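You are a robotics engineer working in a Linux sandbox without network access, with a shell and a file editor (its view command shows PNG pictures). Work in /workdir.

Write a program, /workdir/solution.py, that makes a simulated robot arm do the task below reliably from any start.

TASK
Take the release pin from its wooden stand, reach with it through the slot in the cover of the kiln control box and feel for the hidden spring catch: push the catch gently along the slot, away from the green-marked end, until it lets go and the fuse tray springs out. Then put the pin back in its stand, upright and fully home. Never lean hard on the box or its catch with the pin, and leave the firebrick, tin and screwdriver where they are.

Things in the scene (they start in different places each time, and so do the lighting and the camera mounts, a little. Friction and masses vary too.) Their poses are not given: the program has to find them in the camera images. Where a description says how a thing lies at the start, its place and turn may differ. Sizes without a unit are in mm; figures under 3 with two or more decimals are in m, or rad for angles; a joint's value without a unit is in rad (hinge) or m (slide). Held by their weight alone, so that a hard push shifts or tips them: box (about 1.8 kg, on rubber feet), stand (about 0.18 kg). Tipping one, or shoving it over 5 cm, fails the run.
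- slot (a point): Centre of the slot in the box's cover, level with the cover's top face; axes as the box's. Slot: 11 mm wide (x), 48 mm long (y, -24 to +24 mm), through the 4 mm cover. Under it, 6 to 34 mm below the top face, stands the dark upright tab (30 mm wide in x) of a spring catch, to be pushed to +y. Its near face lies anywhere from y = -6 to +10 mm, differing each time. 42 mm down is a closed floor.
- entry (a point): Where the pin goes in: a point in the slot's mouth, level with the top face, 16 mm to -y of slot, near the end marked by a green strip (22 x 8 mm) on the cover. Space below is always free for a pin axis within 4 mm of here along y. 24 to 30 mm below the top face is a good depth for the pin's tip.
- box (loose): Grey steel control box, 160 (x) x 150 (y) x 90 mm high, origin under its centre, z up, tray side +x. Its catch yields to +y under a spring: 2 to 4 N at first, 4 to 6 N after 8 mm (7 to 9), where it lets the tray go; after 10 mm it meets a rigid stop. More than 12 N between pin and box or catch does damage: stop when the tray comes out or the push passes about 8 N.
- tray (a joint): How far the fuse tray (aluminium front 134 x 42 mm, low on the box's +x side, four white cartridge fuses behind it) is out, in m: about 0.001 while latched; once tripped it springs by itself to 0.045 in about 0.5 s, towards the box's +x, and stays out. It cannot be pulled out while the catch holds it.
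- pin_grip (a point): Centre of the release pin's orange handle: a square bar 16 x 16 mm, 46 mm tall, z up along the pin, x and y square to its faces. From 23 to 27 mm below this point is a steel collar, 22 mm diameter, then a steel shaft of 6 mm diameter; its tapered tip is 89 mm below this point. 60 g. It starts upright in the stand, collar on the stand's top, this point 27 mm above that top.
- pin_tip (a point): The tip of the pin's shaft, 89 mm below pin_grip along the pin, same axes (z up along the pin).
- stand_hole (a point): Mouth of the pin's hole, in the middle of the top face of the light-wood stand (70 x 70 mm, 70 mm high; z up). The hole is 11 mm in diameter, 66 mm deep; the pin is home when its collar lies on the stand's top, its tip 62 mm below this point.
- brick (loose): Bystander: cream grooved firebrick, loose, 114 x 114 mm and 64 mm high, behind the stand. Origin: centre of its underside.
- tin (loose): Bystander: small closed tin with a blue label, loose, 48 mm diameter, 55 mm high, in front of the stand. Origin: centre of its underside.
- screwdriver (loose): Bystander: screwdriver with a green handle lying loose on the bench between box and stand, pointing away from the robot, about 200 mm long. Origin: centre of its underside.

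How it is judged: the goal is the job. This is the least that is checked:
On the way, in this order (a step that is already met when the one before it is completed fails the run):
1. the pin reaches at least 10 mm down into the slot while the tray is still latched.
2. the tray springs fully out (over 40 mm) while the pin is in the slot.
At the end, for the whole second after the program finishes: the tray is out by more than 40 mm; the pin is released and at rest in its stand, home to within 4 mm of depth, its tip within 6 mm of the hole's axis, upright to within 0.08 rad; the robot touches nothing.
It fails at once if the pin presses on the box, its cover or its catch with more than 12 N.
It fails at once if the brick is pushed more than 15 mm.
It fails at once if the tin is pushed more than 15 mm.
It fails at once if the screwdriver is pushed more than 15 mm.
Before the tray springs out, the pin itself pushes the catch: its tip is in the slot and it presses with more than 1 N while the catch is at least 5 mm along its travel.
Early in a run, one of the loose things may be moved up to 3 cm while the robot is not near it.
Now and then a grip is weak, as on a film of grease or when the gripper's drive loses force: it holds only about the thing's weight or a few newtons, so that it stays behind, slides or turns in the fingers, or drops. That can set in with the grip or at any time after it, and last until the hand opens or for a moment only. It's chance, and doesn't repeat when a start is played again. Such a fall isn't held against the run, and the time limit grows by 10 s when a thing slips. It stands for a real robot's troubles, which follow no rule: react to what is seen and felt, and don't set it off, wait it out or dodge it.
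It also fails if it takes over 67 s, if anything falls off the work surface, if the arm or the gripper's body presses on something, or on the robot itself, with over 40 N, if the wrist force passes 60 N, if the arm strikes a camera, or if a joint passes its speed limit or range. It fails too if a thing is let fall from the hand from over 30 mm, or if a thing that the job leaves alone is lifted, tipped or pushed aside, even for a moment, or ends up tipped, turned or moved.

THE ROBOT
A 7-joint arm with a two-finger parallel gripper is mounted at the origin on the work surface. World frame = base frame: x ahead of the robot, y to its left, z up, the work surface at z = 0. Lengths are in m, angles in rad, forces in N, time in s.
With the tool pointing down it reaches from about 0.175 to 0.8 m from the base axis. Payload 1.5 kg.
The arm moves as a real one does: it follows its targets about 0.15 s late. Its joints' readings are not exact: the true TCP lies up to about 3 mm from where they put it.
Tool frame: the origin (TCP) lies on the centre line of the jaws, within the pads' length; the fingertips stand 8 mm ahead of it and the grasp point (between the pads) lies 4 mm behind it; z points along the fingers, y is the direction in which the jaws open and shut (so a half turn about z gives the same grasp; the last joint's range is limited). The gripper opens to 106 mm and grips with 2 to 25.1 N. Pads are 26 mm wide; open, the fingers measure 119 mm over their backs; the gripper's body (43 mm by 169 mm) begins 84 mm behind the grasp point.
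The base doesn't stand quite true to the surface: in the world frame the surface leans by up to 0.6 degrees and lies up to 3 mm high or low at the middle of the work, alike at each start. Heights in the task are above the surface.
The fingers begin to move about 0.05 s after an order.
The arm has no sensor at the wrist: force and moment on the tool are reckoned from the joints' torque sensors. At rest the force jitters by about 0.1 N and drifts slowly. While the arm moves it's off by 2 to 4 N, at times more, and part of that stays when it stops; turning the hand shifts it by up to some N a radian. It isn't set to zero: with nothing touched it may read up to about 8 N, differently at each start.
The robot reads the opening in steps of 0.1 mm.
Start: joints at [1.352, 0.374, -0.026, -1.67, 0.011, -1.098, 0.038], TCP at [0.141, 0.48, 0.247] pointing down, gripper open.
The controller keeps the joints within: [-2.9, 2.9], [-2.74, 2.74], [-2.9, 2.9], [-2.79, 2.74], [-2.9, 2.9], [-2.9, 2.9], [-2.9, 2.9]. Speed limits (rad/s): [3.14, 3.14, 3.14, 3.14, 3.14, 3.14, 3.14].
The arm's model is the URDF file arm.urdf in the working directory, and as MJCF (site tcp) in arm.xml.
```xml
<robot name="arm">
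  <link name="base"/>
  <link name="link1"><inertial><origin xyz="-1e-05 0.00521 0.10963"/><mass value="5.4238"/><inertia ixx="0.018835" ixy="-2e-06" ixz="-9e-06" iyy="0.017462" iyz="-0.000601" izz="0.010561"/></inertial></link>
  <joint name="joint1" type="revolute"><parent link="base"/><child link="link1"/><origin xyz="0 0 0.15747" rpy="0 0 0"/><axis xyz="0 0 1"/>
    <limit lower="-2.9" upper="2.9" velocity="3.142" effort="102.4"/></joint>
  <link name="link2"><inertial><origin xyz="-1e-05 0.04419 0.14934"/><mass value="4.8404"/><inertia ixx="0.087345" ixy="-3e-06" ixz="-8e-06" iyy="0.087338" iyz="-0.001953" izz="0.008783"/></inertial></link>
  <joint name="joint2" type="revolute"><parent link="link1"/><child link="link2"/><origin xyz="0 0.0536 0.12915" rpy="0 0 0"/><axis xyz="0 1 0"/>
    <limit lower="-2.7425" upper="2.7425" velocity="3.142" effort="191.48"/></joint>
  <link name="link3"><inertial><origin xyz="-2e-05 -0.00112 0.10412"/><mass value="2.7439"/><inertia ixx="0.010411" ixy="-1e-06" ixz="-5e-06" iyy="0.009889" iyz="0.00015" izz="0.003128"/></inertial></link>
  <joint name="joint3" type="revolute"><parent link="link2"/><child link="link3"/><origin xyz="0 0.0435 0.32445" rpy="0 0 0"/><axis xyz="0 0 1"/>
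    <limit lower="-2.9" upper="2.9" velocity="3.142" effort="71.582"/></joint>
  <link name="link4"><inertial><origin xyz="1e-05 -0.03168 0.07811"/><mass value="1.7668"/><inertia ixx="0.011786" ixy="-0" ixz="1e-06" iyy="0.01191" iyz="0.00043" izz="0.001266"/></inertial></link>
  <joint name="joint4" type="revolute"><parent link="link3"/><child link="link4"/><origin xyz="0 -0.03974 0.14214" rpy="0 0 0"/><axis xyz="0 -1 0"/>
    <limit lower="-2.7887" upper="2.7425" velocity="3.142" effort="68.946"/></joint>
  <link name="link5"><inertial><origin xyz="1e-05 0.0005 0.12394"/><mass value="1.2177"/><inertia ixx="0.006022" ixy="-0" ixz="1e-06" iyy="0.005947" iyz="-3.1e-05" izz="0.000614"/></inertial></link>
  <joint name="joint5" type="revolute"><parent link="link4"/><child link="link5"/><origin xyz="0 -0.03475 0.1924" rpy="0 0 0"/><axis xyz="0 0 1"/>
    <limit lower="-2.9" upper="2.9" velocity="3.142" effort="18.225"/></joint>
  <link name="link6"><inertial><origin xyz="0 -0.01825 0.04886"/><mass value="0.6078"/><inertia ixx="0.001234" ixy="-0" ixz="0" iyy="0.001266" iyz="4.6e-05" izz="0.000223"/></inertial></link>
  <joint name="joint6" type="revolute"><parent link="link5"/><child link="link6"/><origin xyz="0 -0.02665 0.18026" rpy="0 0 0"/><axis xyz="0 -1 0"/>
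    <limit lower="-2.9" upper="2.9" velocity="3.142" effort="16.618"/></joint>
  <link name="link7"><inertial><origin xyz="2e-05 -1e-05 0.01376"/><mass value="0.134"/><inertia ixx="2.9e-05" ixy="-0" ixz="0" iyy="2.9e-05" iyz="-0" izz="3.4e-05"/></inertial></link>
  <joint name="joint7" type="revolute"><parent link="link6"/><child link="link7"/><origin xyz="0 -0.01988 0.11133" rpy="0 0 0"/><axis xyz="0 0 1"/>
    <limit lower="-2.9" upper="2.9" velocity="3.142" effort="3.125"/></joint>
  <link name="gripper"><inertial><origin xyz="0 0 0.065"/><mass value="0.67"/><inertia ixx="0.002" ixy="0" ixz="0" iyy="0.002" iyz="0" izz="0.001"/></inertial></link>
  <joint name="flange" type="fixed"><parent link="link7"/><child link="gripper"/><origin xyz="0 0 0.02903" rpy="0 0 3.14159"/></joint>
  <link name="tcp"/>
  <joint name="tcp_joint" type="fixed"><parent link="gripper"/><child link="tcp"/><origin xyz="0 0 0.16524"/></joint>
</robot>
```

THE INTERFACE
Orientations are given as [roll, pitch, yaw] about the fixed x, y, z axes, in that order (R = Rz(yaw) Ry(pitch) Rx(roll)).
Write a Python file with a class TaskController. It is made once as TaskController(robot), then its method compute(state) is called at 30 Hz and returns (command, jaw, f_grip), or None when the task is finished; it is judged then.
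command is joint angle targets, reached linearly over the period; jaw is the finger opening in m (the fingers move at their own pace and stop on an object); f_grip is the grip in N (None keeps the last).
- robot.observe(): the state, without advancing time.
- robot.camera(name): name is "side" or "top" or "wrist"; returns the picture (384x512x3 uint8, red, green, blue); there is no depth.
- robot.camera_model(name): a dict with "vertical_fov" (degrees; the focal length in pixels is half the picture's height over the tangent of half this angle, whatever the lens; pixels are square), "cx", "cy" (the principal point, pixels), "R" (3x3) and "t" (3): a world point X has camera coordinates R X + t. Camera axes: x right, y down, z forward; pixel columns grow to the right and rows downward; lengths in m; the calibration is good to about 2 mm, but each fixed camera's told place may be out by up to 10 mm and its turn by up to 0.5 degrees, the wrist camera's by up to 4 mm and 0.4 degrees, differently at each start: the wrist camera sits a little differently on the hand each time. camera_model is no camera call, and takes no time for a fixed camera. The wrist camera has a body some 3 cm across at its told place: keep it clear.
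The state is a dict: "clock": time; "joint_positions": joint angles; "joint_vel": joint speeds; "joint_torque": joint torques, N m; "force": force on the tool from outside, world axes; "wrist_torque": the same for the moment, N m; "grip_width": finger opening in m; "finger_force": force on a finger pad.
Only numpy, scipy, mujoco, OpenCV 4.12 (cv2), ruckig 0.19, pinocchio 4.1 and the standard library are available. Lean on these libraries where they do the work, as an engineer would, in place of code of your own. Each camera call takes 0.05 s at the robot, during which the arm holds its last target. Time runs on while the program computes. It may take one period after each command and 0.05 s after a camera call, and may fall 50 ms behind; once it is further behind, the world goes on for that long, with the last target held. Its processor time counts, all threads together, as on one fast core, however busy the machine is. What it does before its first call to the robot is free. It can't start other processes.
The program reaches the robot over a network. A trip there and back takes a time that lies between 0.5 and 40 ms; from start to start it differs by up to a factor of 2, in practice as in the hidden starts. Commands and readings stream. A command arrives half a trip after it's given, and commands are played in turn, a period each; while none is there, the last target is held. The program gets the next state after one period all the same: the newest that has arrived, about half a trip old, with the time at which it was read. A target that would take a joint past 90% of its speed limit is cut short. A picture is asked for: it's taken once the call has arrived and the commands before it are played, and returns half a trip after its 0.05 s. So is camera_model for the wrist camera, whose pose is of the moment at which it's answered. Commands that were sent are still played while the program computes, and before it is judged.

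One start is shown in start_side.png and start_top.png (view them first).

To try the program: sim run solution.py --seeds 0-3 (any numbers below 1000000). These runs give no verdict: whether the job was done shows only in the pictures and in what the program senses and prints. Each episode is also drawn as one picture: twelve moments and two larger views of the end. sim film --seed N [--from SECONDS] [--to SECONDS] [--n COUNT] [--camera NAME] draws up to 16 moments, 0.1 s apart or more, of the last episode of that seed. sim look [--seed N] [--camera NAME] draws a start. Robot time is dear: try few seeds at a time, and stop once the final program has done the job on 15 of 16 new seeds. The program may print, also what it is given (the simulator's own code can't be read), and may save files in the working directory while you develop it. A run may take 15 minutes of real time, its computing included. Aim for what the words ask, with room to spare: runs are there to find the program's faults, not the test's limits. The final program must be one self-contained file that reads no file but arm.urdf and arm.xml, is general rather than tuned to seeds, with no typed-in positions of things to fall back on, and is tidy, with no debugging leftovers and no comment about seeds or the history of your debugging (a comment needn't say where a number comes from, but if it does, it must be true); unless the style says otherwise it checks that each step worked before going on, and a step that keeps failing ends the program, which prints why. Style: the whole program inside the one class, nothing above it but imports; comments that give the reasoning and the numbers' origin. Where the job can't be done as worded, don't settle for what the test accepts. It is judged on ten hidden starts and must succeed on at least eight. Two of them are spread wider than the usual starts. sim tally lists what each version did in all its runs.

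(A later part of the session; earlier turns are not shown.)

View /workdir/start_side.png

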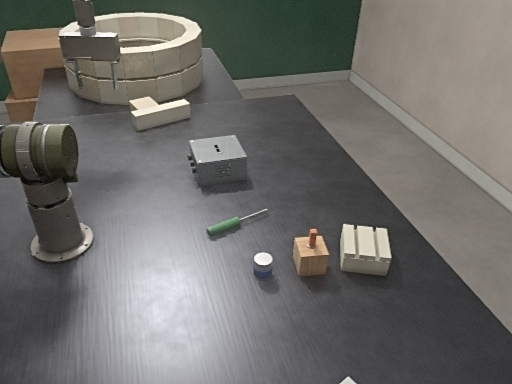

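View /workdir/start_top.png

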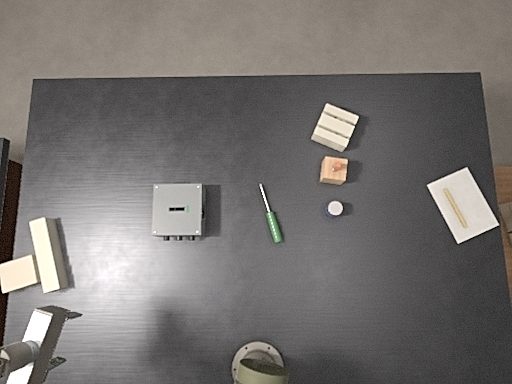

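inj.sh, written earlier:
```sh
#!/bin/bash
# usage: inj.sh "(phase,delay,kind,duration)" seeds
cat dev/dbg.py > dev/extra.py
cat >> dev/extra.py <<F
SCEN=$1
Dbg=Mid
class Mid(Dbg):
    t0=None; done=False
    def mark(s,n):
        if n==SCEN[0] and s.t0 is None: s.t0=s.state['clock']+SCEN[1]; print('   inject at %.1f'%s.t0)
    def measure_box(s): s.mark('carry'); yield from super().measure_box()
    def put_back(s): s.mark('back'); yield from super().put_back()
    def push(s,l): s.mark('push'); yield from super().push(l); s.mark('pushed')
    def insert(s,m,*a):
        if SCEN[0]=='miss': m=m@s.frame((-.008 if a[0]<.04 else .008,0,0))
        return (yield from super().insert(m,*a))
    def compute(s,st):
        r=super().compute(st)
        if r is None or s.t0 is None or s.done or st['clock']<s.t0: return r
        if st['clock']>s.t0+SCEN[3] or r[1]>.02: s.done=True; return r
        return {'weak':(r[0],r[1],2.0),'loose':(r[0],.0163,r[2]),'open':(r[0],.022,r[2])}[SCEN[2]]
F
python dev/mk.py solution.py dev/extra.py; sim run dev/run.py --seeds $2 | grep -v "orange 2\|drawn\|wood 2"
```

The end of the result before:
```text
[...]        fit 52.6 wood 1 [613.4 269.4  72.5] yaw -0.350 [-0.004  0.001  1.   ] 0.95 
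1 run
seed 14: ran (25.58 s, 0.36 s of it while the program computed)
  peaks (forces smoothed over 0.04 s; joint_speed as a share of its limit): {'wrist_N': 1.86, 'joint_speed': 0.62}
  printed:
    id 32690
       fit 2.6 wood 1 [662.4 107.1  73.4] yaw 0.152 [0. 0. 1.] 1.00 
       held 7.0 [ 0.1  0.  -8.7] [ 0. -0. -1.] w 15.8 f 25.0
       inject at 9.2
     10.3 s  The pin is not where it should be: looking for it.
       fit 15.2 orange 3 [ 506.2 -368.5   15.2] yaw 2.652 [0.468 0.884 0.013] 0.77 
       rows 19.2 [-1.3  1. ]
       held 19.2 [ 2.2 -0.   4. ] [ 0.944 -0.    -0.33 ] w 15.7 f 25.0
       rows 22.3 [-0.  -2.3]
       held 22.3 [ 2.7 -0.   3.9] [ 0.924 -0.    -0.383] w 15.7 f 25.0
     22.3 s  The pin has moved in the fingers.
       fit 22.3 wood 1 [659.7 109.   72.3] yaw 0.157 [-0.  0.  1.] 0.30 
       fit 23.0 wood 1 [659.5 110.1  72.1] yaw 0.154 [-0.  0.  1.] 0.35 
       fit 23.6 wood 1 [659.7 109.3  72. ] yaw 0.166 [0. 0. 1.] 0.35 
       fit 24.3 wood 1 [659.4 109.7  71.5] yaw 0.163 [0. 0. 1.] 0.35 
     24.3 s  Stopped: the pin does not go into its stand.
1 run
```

```bash
cd /workdir; sed -i "s/s.mark('back'); yield from super().put_back()/s.mark('back'); return (yield from super().put_back())/" dev/inj.sh; python dev/show.py 32690 6,7,8,9,10,11; cp m.png m2.png; python dev/show.py 53490 -13,-12,-11,-10,-9,-8,-7,-6,-5,-4,-3,-2
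```

View /workdir/m2.png

View /workdir/m.png

```text
18 [0.1, 2.6, 4.6, 7.0, 7.6, 10.3, 12.3, 13.6, 15.2, 19.2, 20.2, 22.3, 22.4, 23.0, 23.1, 23.6, 23.7, 24.3]
54 [0.1, 2.5, 4.6, 7.0, 7.6, 10.5, 11.4, 15.7, 18.0, 18.3, 18.5, 18.7, 19.0, 19.2, 19.4, 19.6, 19.9, 20.1, 20.3, 20.6, 20.8, 21.0, 21.2, 21.5, 21.7, 21.9, 22.2, 22.4, 22.6, 22.8, 23.1, 23.3, 23.5, 23.8, 24.0, 24.2, 24.4, 25.1, 26.3, 26.4, 27.2, 28.0, 30.4, 33.0, 34.3, 35.4, 39.9, 42.5, 44.9, 45.4, 47.5, 50.8, 51.4, 52.6]
```

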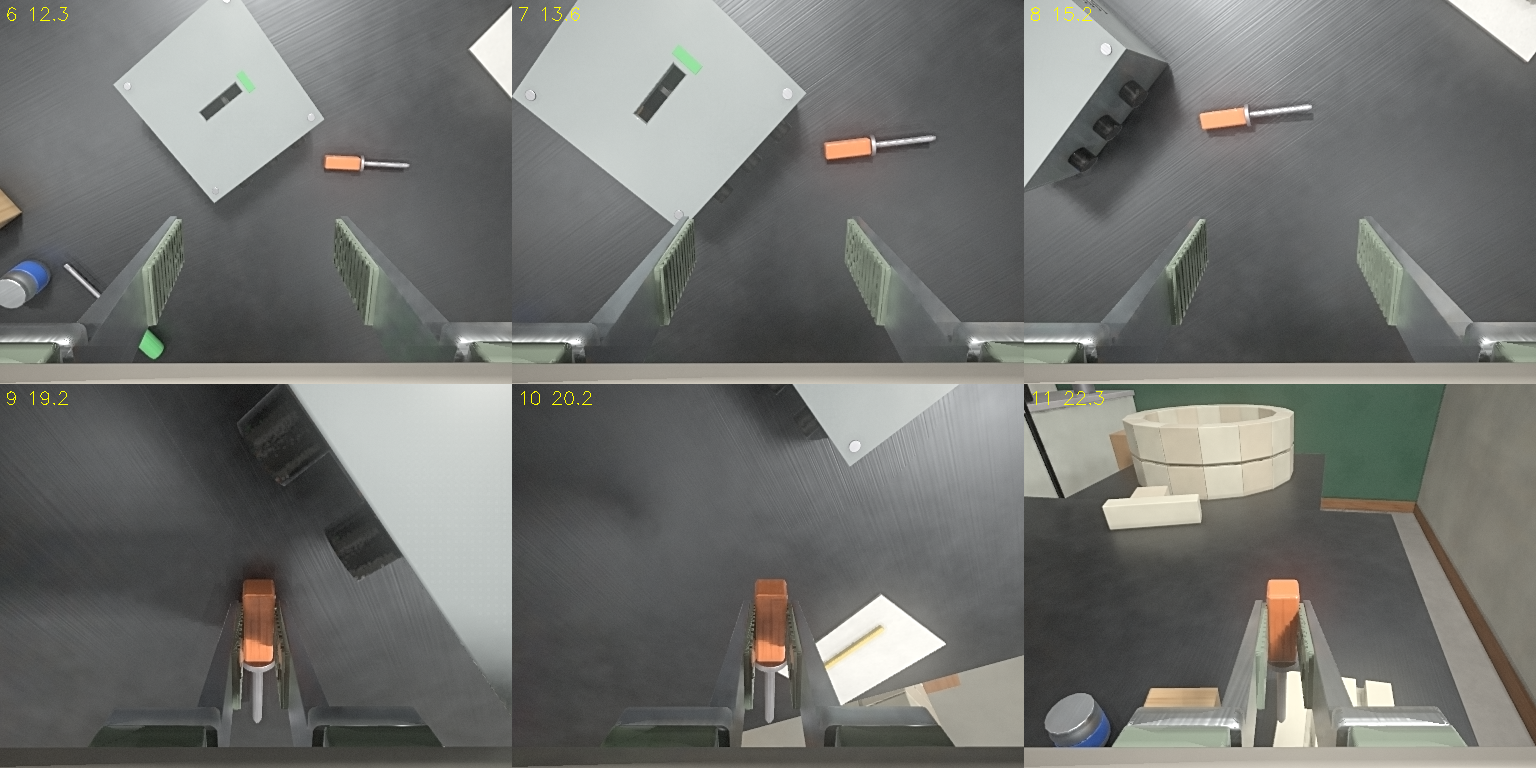

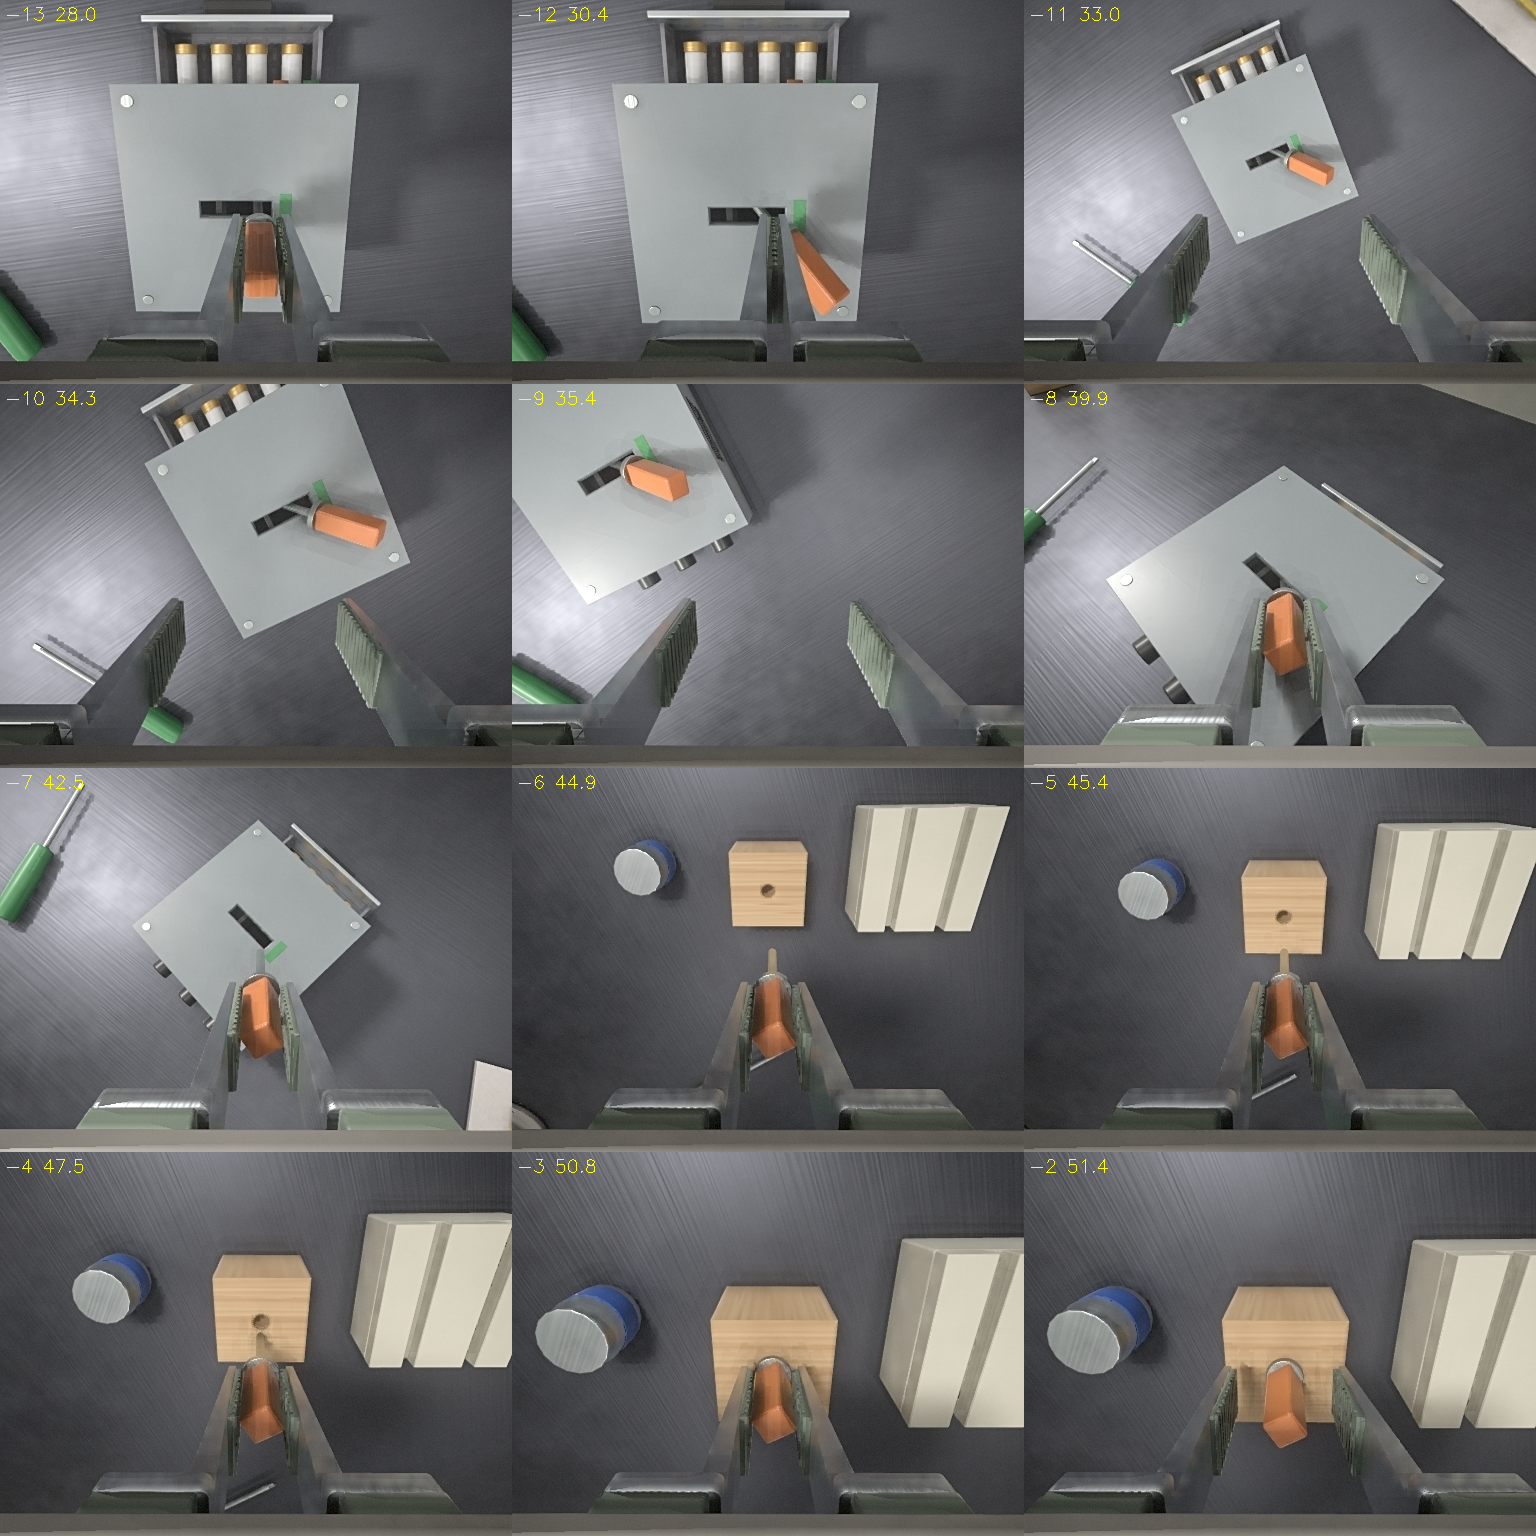

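```bash
cd /workdir; python dev/show.py 53490 7,37,38,39,40,41 z; python - <<'E'
import pickle,numpy as np,sys
sys.path.insert(0,'.')
import mujoco
m=mujoco.MjModel.from_xml_path('arm.xml'); d=mujoco.MjData(m)
np.set_printoptions(precision=1,suppress=True)
log=pickle.load(open('dev/log_53490.pkl','rb'))[0]
for l in log[::3]:
    s=l[0]
    if 25.4<s['clock']<30.4:
        d.qpos[:]=s['joint_positions']; mujoco.mj_kinematics(m,d)
        print(round(s['clock'],2),d.site_xpos[0]*1e3,s['force'],round(s['grip_width']*1e3,1),round(s['finger_force'],1),l[2])
E
```

View /workdir/m.png

```text
54 [0.1, 2.5, 4.6, 7.0, 7.6, 10.5, 11.4, 15.7, 18.0, 18.3, 18.5, 18.7, 19.0, 19.2, 19.4, 19.6, 19.9, 20.1, 20.3, 20.6, 20.8, 21.0, 21.2, 21.5, 21.7, 21.9, 22.2, 22.4, 22.6, 22.8, 23.1, 23.3, 23.5, 23.8, 24.0, 24.2, 24.4, 25.1, 26.3, 26.4, 27.2, 28.0, 30.4, 33.0, 34.3, 35.4, 39.9, 42.5, 44.9, 45.4, 47.5, 50.8, 51.4, 52.6]
25.43 [ 516.1 -284.8  147.9] [3.  6.  0.8] 15.8 25.0 0.0
25.53 [ 515.3 -291.3  147.7] [3.1 7.6 1.9] 15.8 25.0 0.0
25.63 [ 514.  -300.1  147.4] [4.3 7.8 2.2] 15.8 25.0 0.0
25.73 [ 512.6 -307.6  147.5] [3.8 8.  1.9] 15.9 11.1 0.0
25.83 [ 512.5 -310.3  147.8] [3.2 7.6 2.8] 16.3 0.0 0.0
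25.93 [ 512.6 -310.8  147.9] [3.5 8.6 2.5] 16.3 0.0 0.0
26.03 [ 512.5 -311.1  148. ] [3.4 8.8 2.4] 16.3 0.0 0.0
26.13 [ 512.3 -311.3  148. ] [3.4 8.7 2.2] 16.3 0.0 0.0
26.42 [ 512.1 -311.7  148. ] [3.2 8.9 2.5] 16.3 0.2 0.0
26.52 [ 512.1 -311.7  148. ] [3.3 9.  2.7] 16.3 0.2 0.0
26.62 [ 512.1 -311.9  147.8] [2.8 8.9 3.6] 16.3 0.6 0.0
26.72 [ 512.4 -312.3  147.7] [2.4 9.1 5.1] 16.3 1.5 0.0
26.82 [ 512.9 -312.7  147.5] [1.8 9.3 7. ] 16.4 2.4 0.0
26.92 [ 513.2 -313.   147.3] [1.8 9.7 9.1] 16.4 3.3 0.0
27.02 [ 513.  -312.9  147. ] [1.8 9.5 8.2] 16.4 2.7 0.0
27.22 [ 512.  -312.   146.6] [3.  9.4 3.3] 16.3 0.7 0.0
27.32 [ 511.8 -311.9  146.7] [2.9 9.4 2.5] 16.3 0.4 0.0
27.42 [ 511.3 -311.8  146.6] [3.1 9.5 2.9] 16.3 0.4 0.0
27.52 [ 511.4 -312.1  146.4] [3.  9.9 4.3] 16.3 0.8 0.0
27.62 [ 511.6 -312.3  146.3] [ 3.  10.   4.8] 16.3 0.9 0.0
27.72 [ 511.7 -312.4  146.3] [3.  9.9 5.5] 16.3 1.2 0.0
27.82 [ 511.8 -312.4  146.3] [ 2.9 10.   5.5] 16.3 1.0 0.0
28.01 [ 511.7 -312.   145.5] [3.  9.7 3.8] 16.3 0.1 0.0
28.11 [ 511.8 -311.9  145.5] [3.1 9.8 3.9] 16.3 0.0 0.0
28.21 [ 511.8 -311.9  145.2] [2.8 9.8 4. ] 16.3 0.0 0.0
28.31 [ 512.2 -312.1  144.7] [2.7 9.3 4.1] 16.3 0.1 0.0
28.41 [ 512.6 -312.3  144.4] [2.3 9.2 4.4] 16.3 0.4 0.0
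28.51 [ 512.6 -312.3  143.6] [2.  9.3 4.3] 16.3 0.4 0.0
28.61 [ 512.2 -312.   142.2] [2.3 9.2 4. ] 16.3 0.0 0.0
28.71 [ 512.1 -311.9  141.3] [2.6 8.9 4.1] 16.3 0.0 0.0
28.81 [ 512.1 -311.9  140.5] [3.  8.8 4. ] 16.3 0.0 0.0
28.91 [ 512.  -311.9  139.7] [2.8 8.2 3.9] 16.3 0.0 0.0
29.01 [ 512.1 -311.9  139. ] [3.3 8.2 3.4] 16.3 0.0 0.0
29.11 [ 512.  -311.9  138.1] [3.5 7.7 3.4] 16.3 0.0 0.0
29.21 [ 512.  -311.9  137.3] [3.1 8.3 3.2] 16.3 0.0 0.0
29.31 [ 512.  -311.9  136.5] [3.  7.9 2.2] 16.3 0.0 0.0
29.41 [ 512.  -311.9  135.7] [3.3 8.2 2. ] 16.3 0.0 0.0
29.51 [ 512.  -311.9  134.9] [3.5 8.2 1.6] 16.3 0.0 0.0
29.61 [ 512.  -311.8  134.1] [3.8 8.1 1.1] 16.3 0.0 0.0
29.71 [ 512.  -311.8  133.7] [3.9 7.9 1. ] 16.3 0.0 0.026
29.81 [ 512.1 -311.9  133.8] [4.  8.1 1. ] 19.9 0.0 0.0
29.91 [ 512.1 -311.9  133.7] [4.  8.  0.9] 21.7 0.0 0.0
30.01 [ 512.1 -311.9  133.8] [3.9 8.  1.1] 5.2 0.0 0.0
30.11 [ 512.1 -311.9  133.8] [3.9 8.  1. ] 0.7 0.0 0.0
30.21 [ 512.1 -311.9  133.8] [4. 8. 1.] 0.4 0.0 0.0
```

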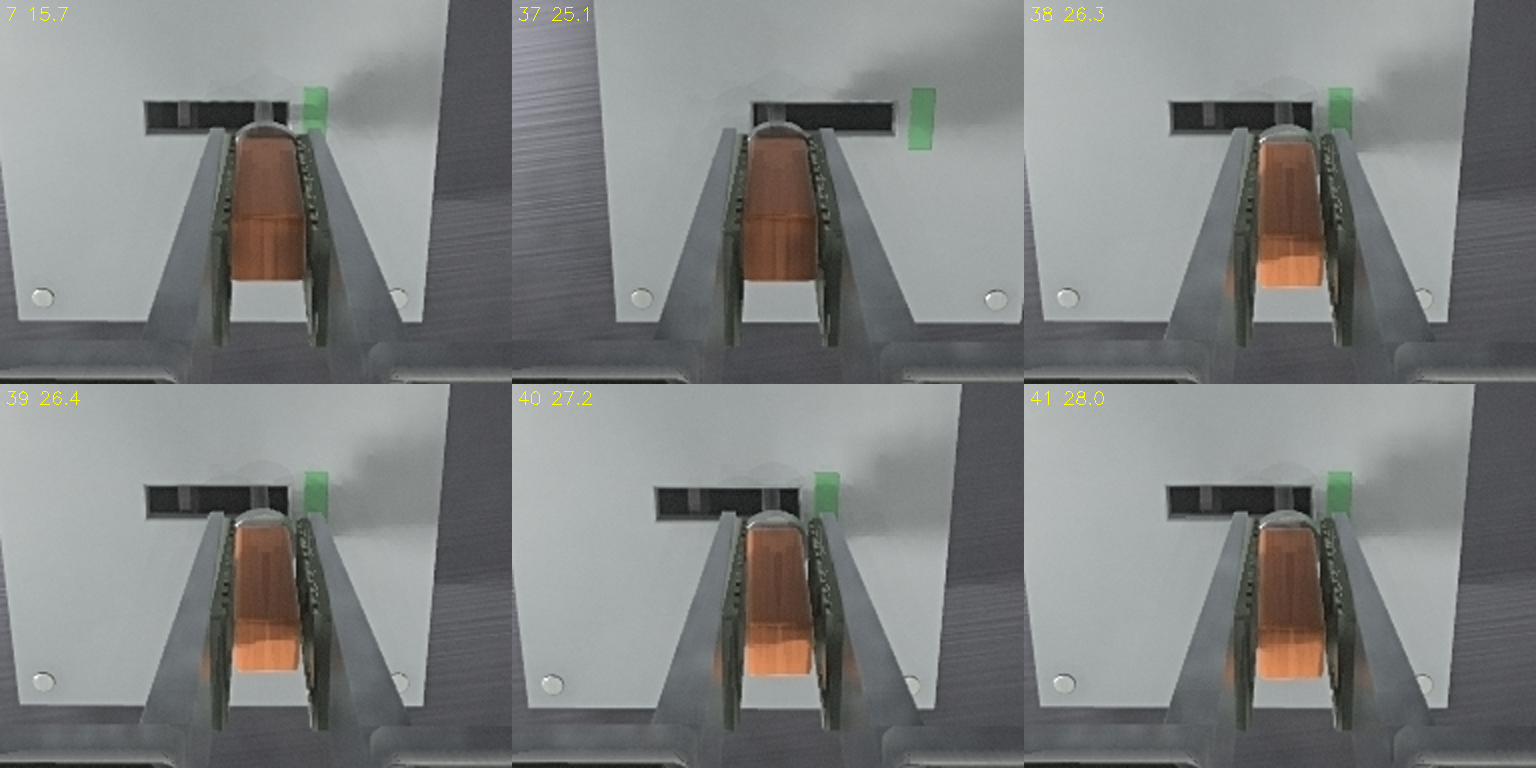

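```bash
cd /workdir; python - <<'E'
import pickle,numpy as np
log=pickle.load(open('dev/log_43187.pkl','rb'))[0]
for a,b in((12.2,13.5),(31.9,32.8)): print([round(float(l[0]['force'][2]),1) for l in log if a<l[0]['clock']<b])
E
cat > dev/e3.py <<'E'
import sys; sys.path.insert(0,'dev'); from ed import *
load()
meth('secure_grip','''
    def secure_grip(self):
        """Checks the hold with the pin at the entry and renews it if need be; True if it is good.

        Let go in the slot, the pin topples within half a second. So it is first stood on the
        floor, and the jaws only blink.
        """
        for blink in (0.1, 0.17):
            if not self.slipped(self.picture()):
                return True
            self.say("Renewing the grip in the slot.")
            pin = self.raised(self.entry(), self.TIP - self.FLOOR)
            way = self.fk(self.q)[2, 3] - (pin[2, 3] - self.BITE + 0.001)
            # If the pin has slid to the floor and resists the hand there, the grip holds again.
            if not (yield from self.feel(self.DOWN, way, 0.007, 4.5)):
                self.jaw = 0.04
                yield from self.wait(blink)
            # Either way it is at the floor's height, but it may have leant across the slot.
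            yield from self.grasp(pin, (0.005, 0.001, 0.06))
            yield from self.move(self.tip_at(self.entry(), -self.DEPTH), 0.04)
            yield from self.settle()
        return not self.slipped(self.picture())
''')
rep('''                yield from self.secure_grip()
                start = self.fk(self.q)
''','''                if not (yield from self.secure_grip()):
                    break
                start = self.fk(self.q)
''')
rep('''                if self.tripped:
                    break
            yield from self.secure_grip()
''','''                if self.tripped:
                    yield from self.secure_grip()
                    break
''')
meth('expected_rows','''
    def expected_rows(self, held):
        # Caught across its corners, the handle is as much deeper as the jaws are wider.
        deeper = max(1, min(self.held_width, self.state["grip_width"]) / 0.016)
        corners = self.apply(held, self.handle * (deeper, 1, 1))
        rows = self.project({"camera": self.mount, "K": self.K}, corners)[:, 1]
        return np.array([rows.min(), rows.max()])
''')
rep('''            # it, or sideways if the tip points away from the camera.
            ahead = (np.linalg.inv(above) @ mouth)[0, 3]
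            for shift in ((ahead - 0.05, 0, 0),) if ahead > -0.03 else ((0, 0.1, -0.05), (0, -0.1, -0.05)):
                q = self.posture(above @ self.frame(shift), above, home) if self.is_clear(home) else None
''','''            # it, or, if the tip points away from the camera, sideways and turned towards it.
            ahead = (np.linalg.inv(above) @ mouth)[0, 3]
            nod = self.frame(turn=(0, min(0, 0.6 - np.arccos(-self.held[2, 2])), 0))
            for offset in ([self.frame((ahead - 0.05, 0, 0))] if ahead > -0.03 else
                           [nod @ self.frame((0, side, -0.04)) for side in (0.1, -0.1)]):
                q = self.posture(above @ offset, above, home) if self.is_clear(home) else None
''')
rep('''            yield from self.move(self.tip_at(mouth, 0.03))
''','''            if not self.held_straight():
                yield from self.move(self.tip_at(mouth, self.CARRY - self.STAND_HEIGHT))
            yield from self.move(self.tip_at(mouth, 0.02))
''')
save()
E
python dev/e3.py
sed -i "s/'open':(r\[0\],.022,r\[2\])}/'open':(r[0],.022,r[2]),'slide':(r[0],.0163 if st['clock']<s.t0+.19 else 0,2.0),'blip':(r[0],.0163,r[2])}/" dev/inj.sh
dev/inj.sh "('carry',0.9,'open',.5)" 14; dev/inj.sh "('back',1.9,'open',.5)" 15; dev/inj.sh "('push',3,'slide',99)" 16;  dev/inj.sh "('carry',0.7,'blip',.15)" 17
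```

```text
[-2.2, -2.3, -2.4, -2.4, -2.3, -2.2, -2.3, -2.3, -2.4, -2.5, -2.5, -2.6, -2.6, -2.1, -1.7, -1.0, -0.3, 0.2, 1.1, 1.8, 2.6, 3.3, 3.4, 3.1, 2.4, 1.4, 0.8, 0.3, -0.1, -0.9, -1.9, -2.8, -3.3, -3.3, -3.1, -3.4]
[-1.4, -1.6, -1.7, -1.8, -1.7, -1.5, -1.7, -1.9, -2.0, 0.3, 1.5, 3.2, 5.2, 7.2, 7.5, 6.2, 3.6, 1.7, 0.5, 0.1, -0.1, -0.2, -0.9, -1.5]
seed 14: ran (16.45 s, 0.17 s of it while the program computed)
  peaks (forces smoothed over 0.04 s; joint_speed as a share of its limit): {'wrist_N': 1.66, 'joint_speed': 0.62}
  printed:
    id 32690
       fit 2.6 wood 1 [662.4 107.1  73.5] yaw 0.152 [-0.  0.  1.] 1.00 
       held 7.0 [ 0.2  0.  -8.7] [ 0. -0. -1.] w 15.8 f 21.5
       inject at 9.2
     10.3 s  The pin is not where it should be: looking for it.
       fit 15.1 orange 3 [ 512.7 -352.9   15.6] yaw 2.921 [ 0.22   0.975 -0.005] 0.67 
     15.1 s  Stopped: the pin lies where the hand cannot get at it.
1 run
seed 15: ran (48.13 s, 0.23 s of it while the program computed)
  peaks (forces smoothed over 0.04 s; joint_speed as a share of its limit): {'wrist_N': 4.18, 'joint_speed': 0.63}
  printed:
    id 39529
       fit 3.2 wood 1 [ 626.8 -267.1   76.1] yaw -0.107 [0. 0. 1.] 1.00 
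       rows 7.5 [-0.6 -1.3]
       held 7.5 [ 0.1  0.  -8.6] [ 0.001 -0.    -1.   ] w 15.8 f 25.0
       fit 10.8 grey 1 [499.6 168.4  92.4] yaw -0.273 [-0.001 -0.002  1.   ] 0.99 
       fit 11.8 grey 2 [499.8 168.3  92.6] yaw -0.273 [ 0.    -0.003  1.   ] 0.87 
     25.1 s  The tray is out.
       inject at 27.6
       rows 27.8 [-2.3 -4.1]
       held 27.8 [ 0.1  0.  -5.4] [-0.005 -0.    -1.   ] w 21.2 f 0.0
     27.8 s  The pin has moved in the fingers.
       fit 27.8 wood 1 [ 629.2 -266.7   75.8] yaw -0.108 [-0. -0.  1.] 1.00 
     28.4 s  The pin is not where it should be: looking for it.
       fit 34.1 orange 3 [ 710.8 -173.2   19. ] yaw 0.299 [0.786 0.602 0.138] 0.94 
       rows 37.7 [-7.2  1.6]
       held 37.7 [ 3.2 -0.  -1. ] [ 0.97  -0.    -0.242] w 15.7 f 25.0
       rows 40.4 [ 0.1 -3.7]
       held 40.4 [ 3.8 -0.  -1. ] [ 0.94 -0.   -0.34] w 15.7 f 25.0
     40.4 s  The pin has moved in the fingers.
       fit 40.4 wood 1 [ 628.3 -267.6   76.7] yaw -0.104 [-0.  0.  1.] 0.88 
       rows 41.6 [-0.2  2.9]
       held 41.6 [ 3.4 -0.  -1. ] [ 0.965 -0.    -0.263] w 15.7 f 25.0
     41.6 s  The pin has moved in the fingers.
       rows 45.3 [-0.1 -3.5]
       held 45.3 [ 4.1 -0.  -1.1] [ 0.937 -0.    -0.35 ] w 15.7 f 25.0
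     45.3 s  The pin has moved in the fingers.
       fit 46.8 wood 1 [ 630.2 -267.7   74.1] yaw -0.107 [-0.002  0.001  1.   ] 0.49 
     46.8 s  Done: the tray is out and the pin is home.
1 run
seed 16: ran (41.51 s, 0.15 s of it while the program computed)
  peaks (forces smoothed over 0.04 s; joint_speed as a share of its limit): {'wrist_N': 3.87, 'joint_speed': 0.63}
  printed:
    id 54551
       fit 2.5 wood 1 [588.4  88.4  74.1] yaw 0.248 [-0. -0.  1.] 1.00 
       held 7.0 [ 0.   0.  -8.7] [ 0.001 -0.    -1.   ] w 15.8 f 25.0
       fit 10.0 grey 1 [ 597.5 -161.4   94.8] yaw -0.092 [-0.004  0.     1.   ] 0.93 
       fit 11.1 grey 2 [ 597.5 -161.3   94.9] yaw -0.092 [-0.006  0.002  1.   ] 0.91 
       inject at 18.3
     19.3 s  The grip gives way to the catch.
     20.4 s  The tray is still in.
       rows 20.5 [-1.  -1.3]
     20.5 s  Renewing the grip in the slot.
       held 23.3 [ 0.3  0.  -8. ] [-0.001 -0.    -1.   ] w 15.8 f 25.0
     31.6 s  The tray is out.
       fit 34.1 wood 1 [585.9  92.6  73.6] yaw 0.248 [-0.001 -0.     1.   ] 1.00 
       fit 40.1 wood 1 [586.3  92.6  73.7] yaw 0.247 [-0.002  0.001  1.   ] 1.00 
     40.1 s  Done: the tray is out and the pin is home.
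1 run
seed 17: ran (35.9 s, 0.05 s of it while the program computed)
  peaks (forces smoothed over 0.04 s; joint_speed as a share of its limit): {'wrist_N': 3.89, 'joint_speed': 0.63}
  printed:
    id 36603
       fit 3.0 wood 1 [ 610.6 -231.    77.3] yaw 0.074 [-0.  0.  1.] 1.00 
       held 7.4 [ 0.2  0.  -8.7] [ 0. -0. -1.] w 15.8 f 25.0
       inject at 9.3
       rows 10.6 [-17.8 -33. ]
       held 10.6 [ 0.3  0.  22.4] [-0.034 -0.    -0.999] w 15.6 f 25.0
     10.6 s  The pin has moved in the fingers.
       fit 10.6 grey 1 [617.3 100.7  94.8] yaw -0.082 [-0.002  0.003  1.   ] 0.95 
       fit 11.8 grey 2 [617.4 100.7  94.7] yaw -0.082 [-0.004  0.003  1.   ] 0.94 
     26.0 s  The tray is out.
       rows 28.5 [ 1.3 -0.3]
       fit 28.5 wood 1 [ 608.1 -230.5   77.6] yaw 0.078 [-0.  0.  1.] 1.00 
       rows 29.1 [ 1.5 -0.5]
       fit 34.5 wood 1 [ 608.2 -229.9   76.8] yaw 0.075 [-0.  0.  1.] 1.00 
     34.5 s  Done: the tray is out and the pin is home.
1 run
```

```bash
cd /workdir; cat > dev/e4.py <<'E'
import sys; sys.path.insert(0,'dev'); from ed import *
load()
rep('''        # Light and background alone shift a row by up to 1.5 pixels.
        moved = abs(rows - self.row_bias - self.expected_rows(self.held)).max() > 2.2
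''','''        # Light and background alone shift a row by up to 1.5 pixels, or 4 if the pin is askew
        # and its collar mirrors the handle.
        moved = abs(rows - self.row_bias - self.expected_rows(self.held)).max() > (2.2 if self.held_straight() else 4.5)
''')
rep("(7.0, 7.5, 8.0)","(7.0, 8.0)")
meth('is_clear','''
    def is_clear(self, T):
        """Whether the hand at this pose keeps off the box, the stand and the bystanders."""
        fingers, body = self.apply(T, self.finger_points), self.apply(T, self.body_points)
        # Each block is (low x, y), (high x, y) and its top, with 3 mm to spare. Low on the box
        # are the tray and, as seen in the pictures, cable glands on the opposite side.
        blocks = ((self.box, (-0.083, -0.078), (0.083, 0.078), 0),
                  (self.box, (-0.103, -0.055), (0.145 if self.tripped else 0.1, 0.07), -0.03),
                  (self.stand, (-0.038, -0.038), (0.038, 0.038), 0))
        for (thing, low, high, top), (points, gap) in itertools.product(blocks, ((fingers, -0.002), (body, 0.006))):
            P = self.apply(np.linalg.inv(thing), points)
            if np.any((P[:, :2] > low).all(1) & (P[:, :2] < high).all(1) & (P[:, 2] < top + gap)):
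                return False
        return body[:, 2].min() > 0.078  # the brick, the tallest bystander, is 64 mm high
''')
rep("(-0.103, -0.055)","(-0.103, -0.07)")
rep("(0.026, 0.054, 0.096), 4)","(0.026, 0.05, 0.096), 4)")
rep("0.05 if in_stand else 0.036","0.05 if in_stand else 0.032")
save()
E
python dev/e4.py; python dev/show.py 32690 6,7,8; cat > dev/feas.py <<'E'
import pickle,sys,numpy as np,time,collections
sys.path.insert(0,'.'); from solution import TaskController as C
np.set_printoptions(precision=2,suppress=True,linewidth=200)
log,shots,keep,cams=pickle.load(open('dev/log_32690.pkl','rb'))
class R:
    observe=lambda:log[0][0]; camera_model=lambda n:cams['top']
c=C(R); c.__dict__.update(keep); print(c.box[:3,3],c.yaw(c.box))
try: print(c.plan_pick(c.last_seen)[0])
except c.Fault as e: print(e, c.apply(np.linalg.inv(c.box),c.last_seen[:3,3])*1e3)
rng=np.random.default_rng(0); res=collections.Counter(); T=[];D=[]
def drive(g):
    P=[c.q.copy()]
    for _ in g: P.append(c.q.copy())
    return np.array(P)
for i in range(300):
    s=rng.choice([-1,1]); c.box=c.upright((rng.uniform(.4,.65),s*rng.uniform(.08,.32),.09),rng.uniform(-.4,.4)); c.stand=c.upright((rng.uniform(.42,.69),-s*rng.uniform(.1,.3),.07),rng.uniform(-.4,.4))
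    kind=rng.choice(['table','table','cover','slot'])
    if kind=='table':
        while 1:
            u=rng.uniform(-.3,1.3); p=u*c.box[:3,3]+(1-u)*c.stand[:3,3]+rng.normal(0,.05,3); p[2]=.012
            if np.linalg.norm((p-c.box[:3,3])[:2])>.13 and np.linalg.norm((p-c.stand[:3,3])[:2])>.08: break
        lean=rng.uniform(1.43,1.64)
    else: p=c.box[:3,3]+[*rng.normal(0,.02,2),.012 if kind=='cover' else .025]; lean=1.57 if kind=='cover' else rng.uniform(.6,1.15)
    pin=c.upright(p,rng.uniform(-np.pi,np.pi))@c.frame(turn=(0,lean,0))
    c.q=c.posture(c.over(pin,c.bearing(pin),.19,.06,-.07)); t=time.process_time(); st='pick'
    try:
        if c.q is None: raise c.Fault('look')
        g,sh,q=c.plan_pick(pin); drive(c.rise(c.SAFE)); P=drive(c.swing(q)); low=min(c.apply(c.fk(x),c.finger_points)[:,2].min() for x in P[::3]); lb=min(c.apply(c.fk(x),c.body_points)[:,2].min() for x in P[::3])
        drive(c.move(sh)); drive(c.move(g))
        h=np.linalg.inv(g)@pin; c.held=c.frame(h[:3,3]*(1,0,1),(np.pi,0,0))@c.frame(turn=(0,np.arctan2(h[0,2],-h[2,2]),0))
        st='ret'; drive(c.rise(.215)); q,yaw=c.plan_return(); P2=drive(c.swing(q)); 
        tip=min(c.apply(c.fk(x)@c.held,(0,0,-.089))[2] for x in P2[::3]); lb=min(lb,min(c.apply(c.fk(x),c.body_points)[:,2].min() for x in P2[::3]))
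        st='ins'; m=c.upright(c.stand[:3,3],yaw); drive(c.move(c.tip_at(m,.065))); drive(c.move(c.tip_at(m,-.061))); st='away'; drive(c.move(c.fk(c.q)@c.frame((0,0,-.06))))
        st='again'; pin=c.raised(m,.027); g,sh,q=c.plan_pick(pin); drive(c.rise(c.SAFE)); P3=drive(c.swing(q)); low=min(low,min(c.apply(c.fk(x),c.finger_points)[:,2].min() for x in P3[::3])); drive(c.move(sh))
        res[kind,'ok']+=1; T.append(time.process_time()-t); D.append((len(P)/30,len(P2)/30,len(P3)/30,low,tip,lb,max(abs(np.diff(x,axis=0)).max()*30 for x in (P,P2,P3))))
    except c.Fault as e: res[kind,st,str(e)]+=1
for k in sorted(res): print(res[k],*k)
print(np.percentile(T,[50,100])); print(np.percentile(D,[0,5,50,95,100],axis=0))
E
python dev/feas.py
```

View /workdir/m.png

```text
9 [0.1, 2.6, 4.6, 7.0, 7.6, 10.3, 12.3, 13.6, 15.1]
[ 0.62 -0.25  0.09] 0.17453292519943295
[[ 0.22  0.98 -0.04  0.51]
 [ 0.96 -0.22 -0.17 -0.35]
 [-0.17  0.   -0.98  0.02]
 [ 0.    0.    0.    1.  ]]
2 cover again a straight move is out of the arm's reach
4 cover away a straight move is out of the arm's reach
2 cover ins a straight move is out of the arm's reach
68 cover ok
2 cover ret a straight move is out of the arm's reach
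63 slot ok
16 table away a straight move is out of the arm's reach
7 table ins a straight move is out of the arm's reach
126 table ok
3 table pick the pin lies where the hand cannot get at it
2 table ret a straight move is out of the arm's reach
5 table ret the stand cannot be reached with the pin held this way
[0.07 0.09]
[[0.63 0.7  0.17 0.16 0.12 0.23 1.47]
 [0.7  0.93 1.27 0.17 0.13 0.24 1.87]
 [1.27 1.3  2.23 0.19 0.16 0.27 2.03]
 [2.54 1.77 3.03 0.19 0.18 0.29 2.06]
 [2.8  2.4  4.13 0.2  0.19 0.3  2.06]]
```

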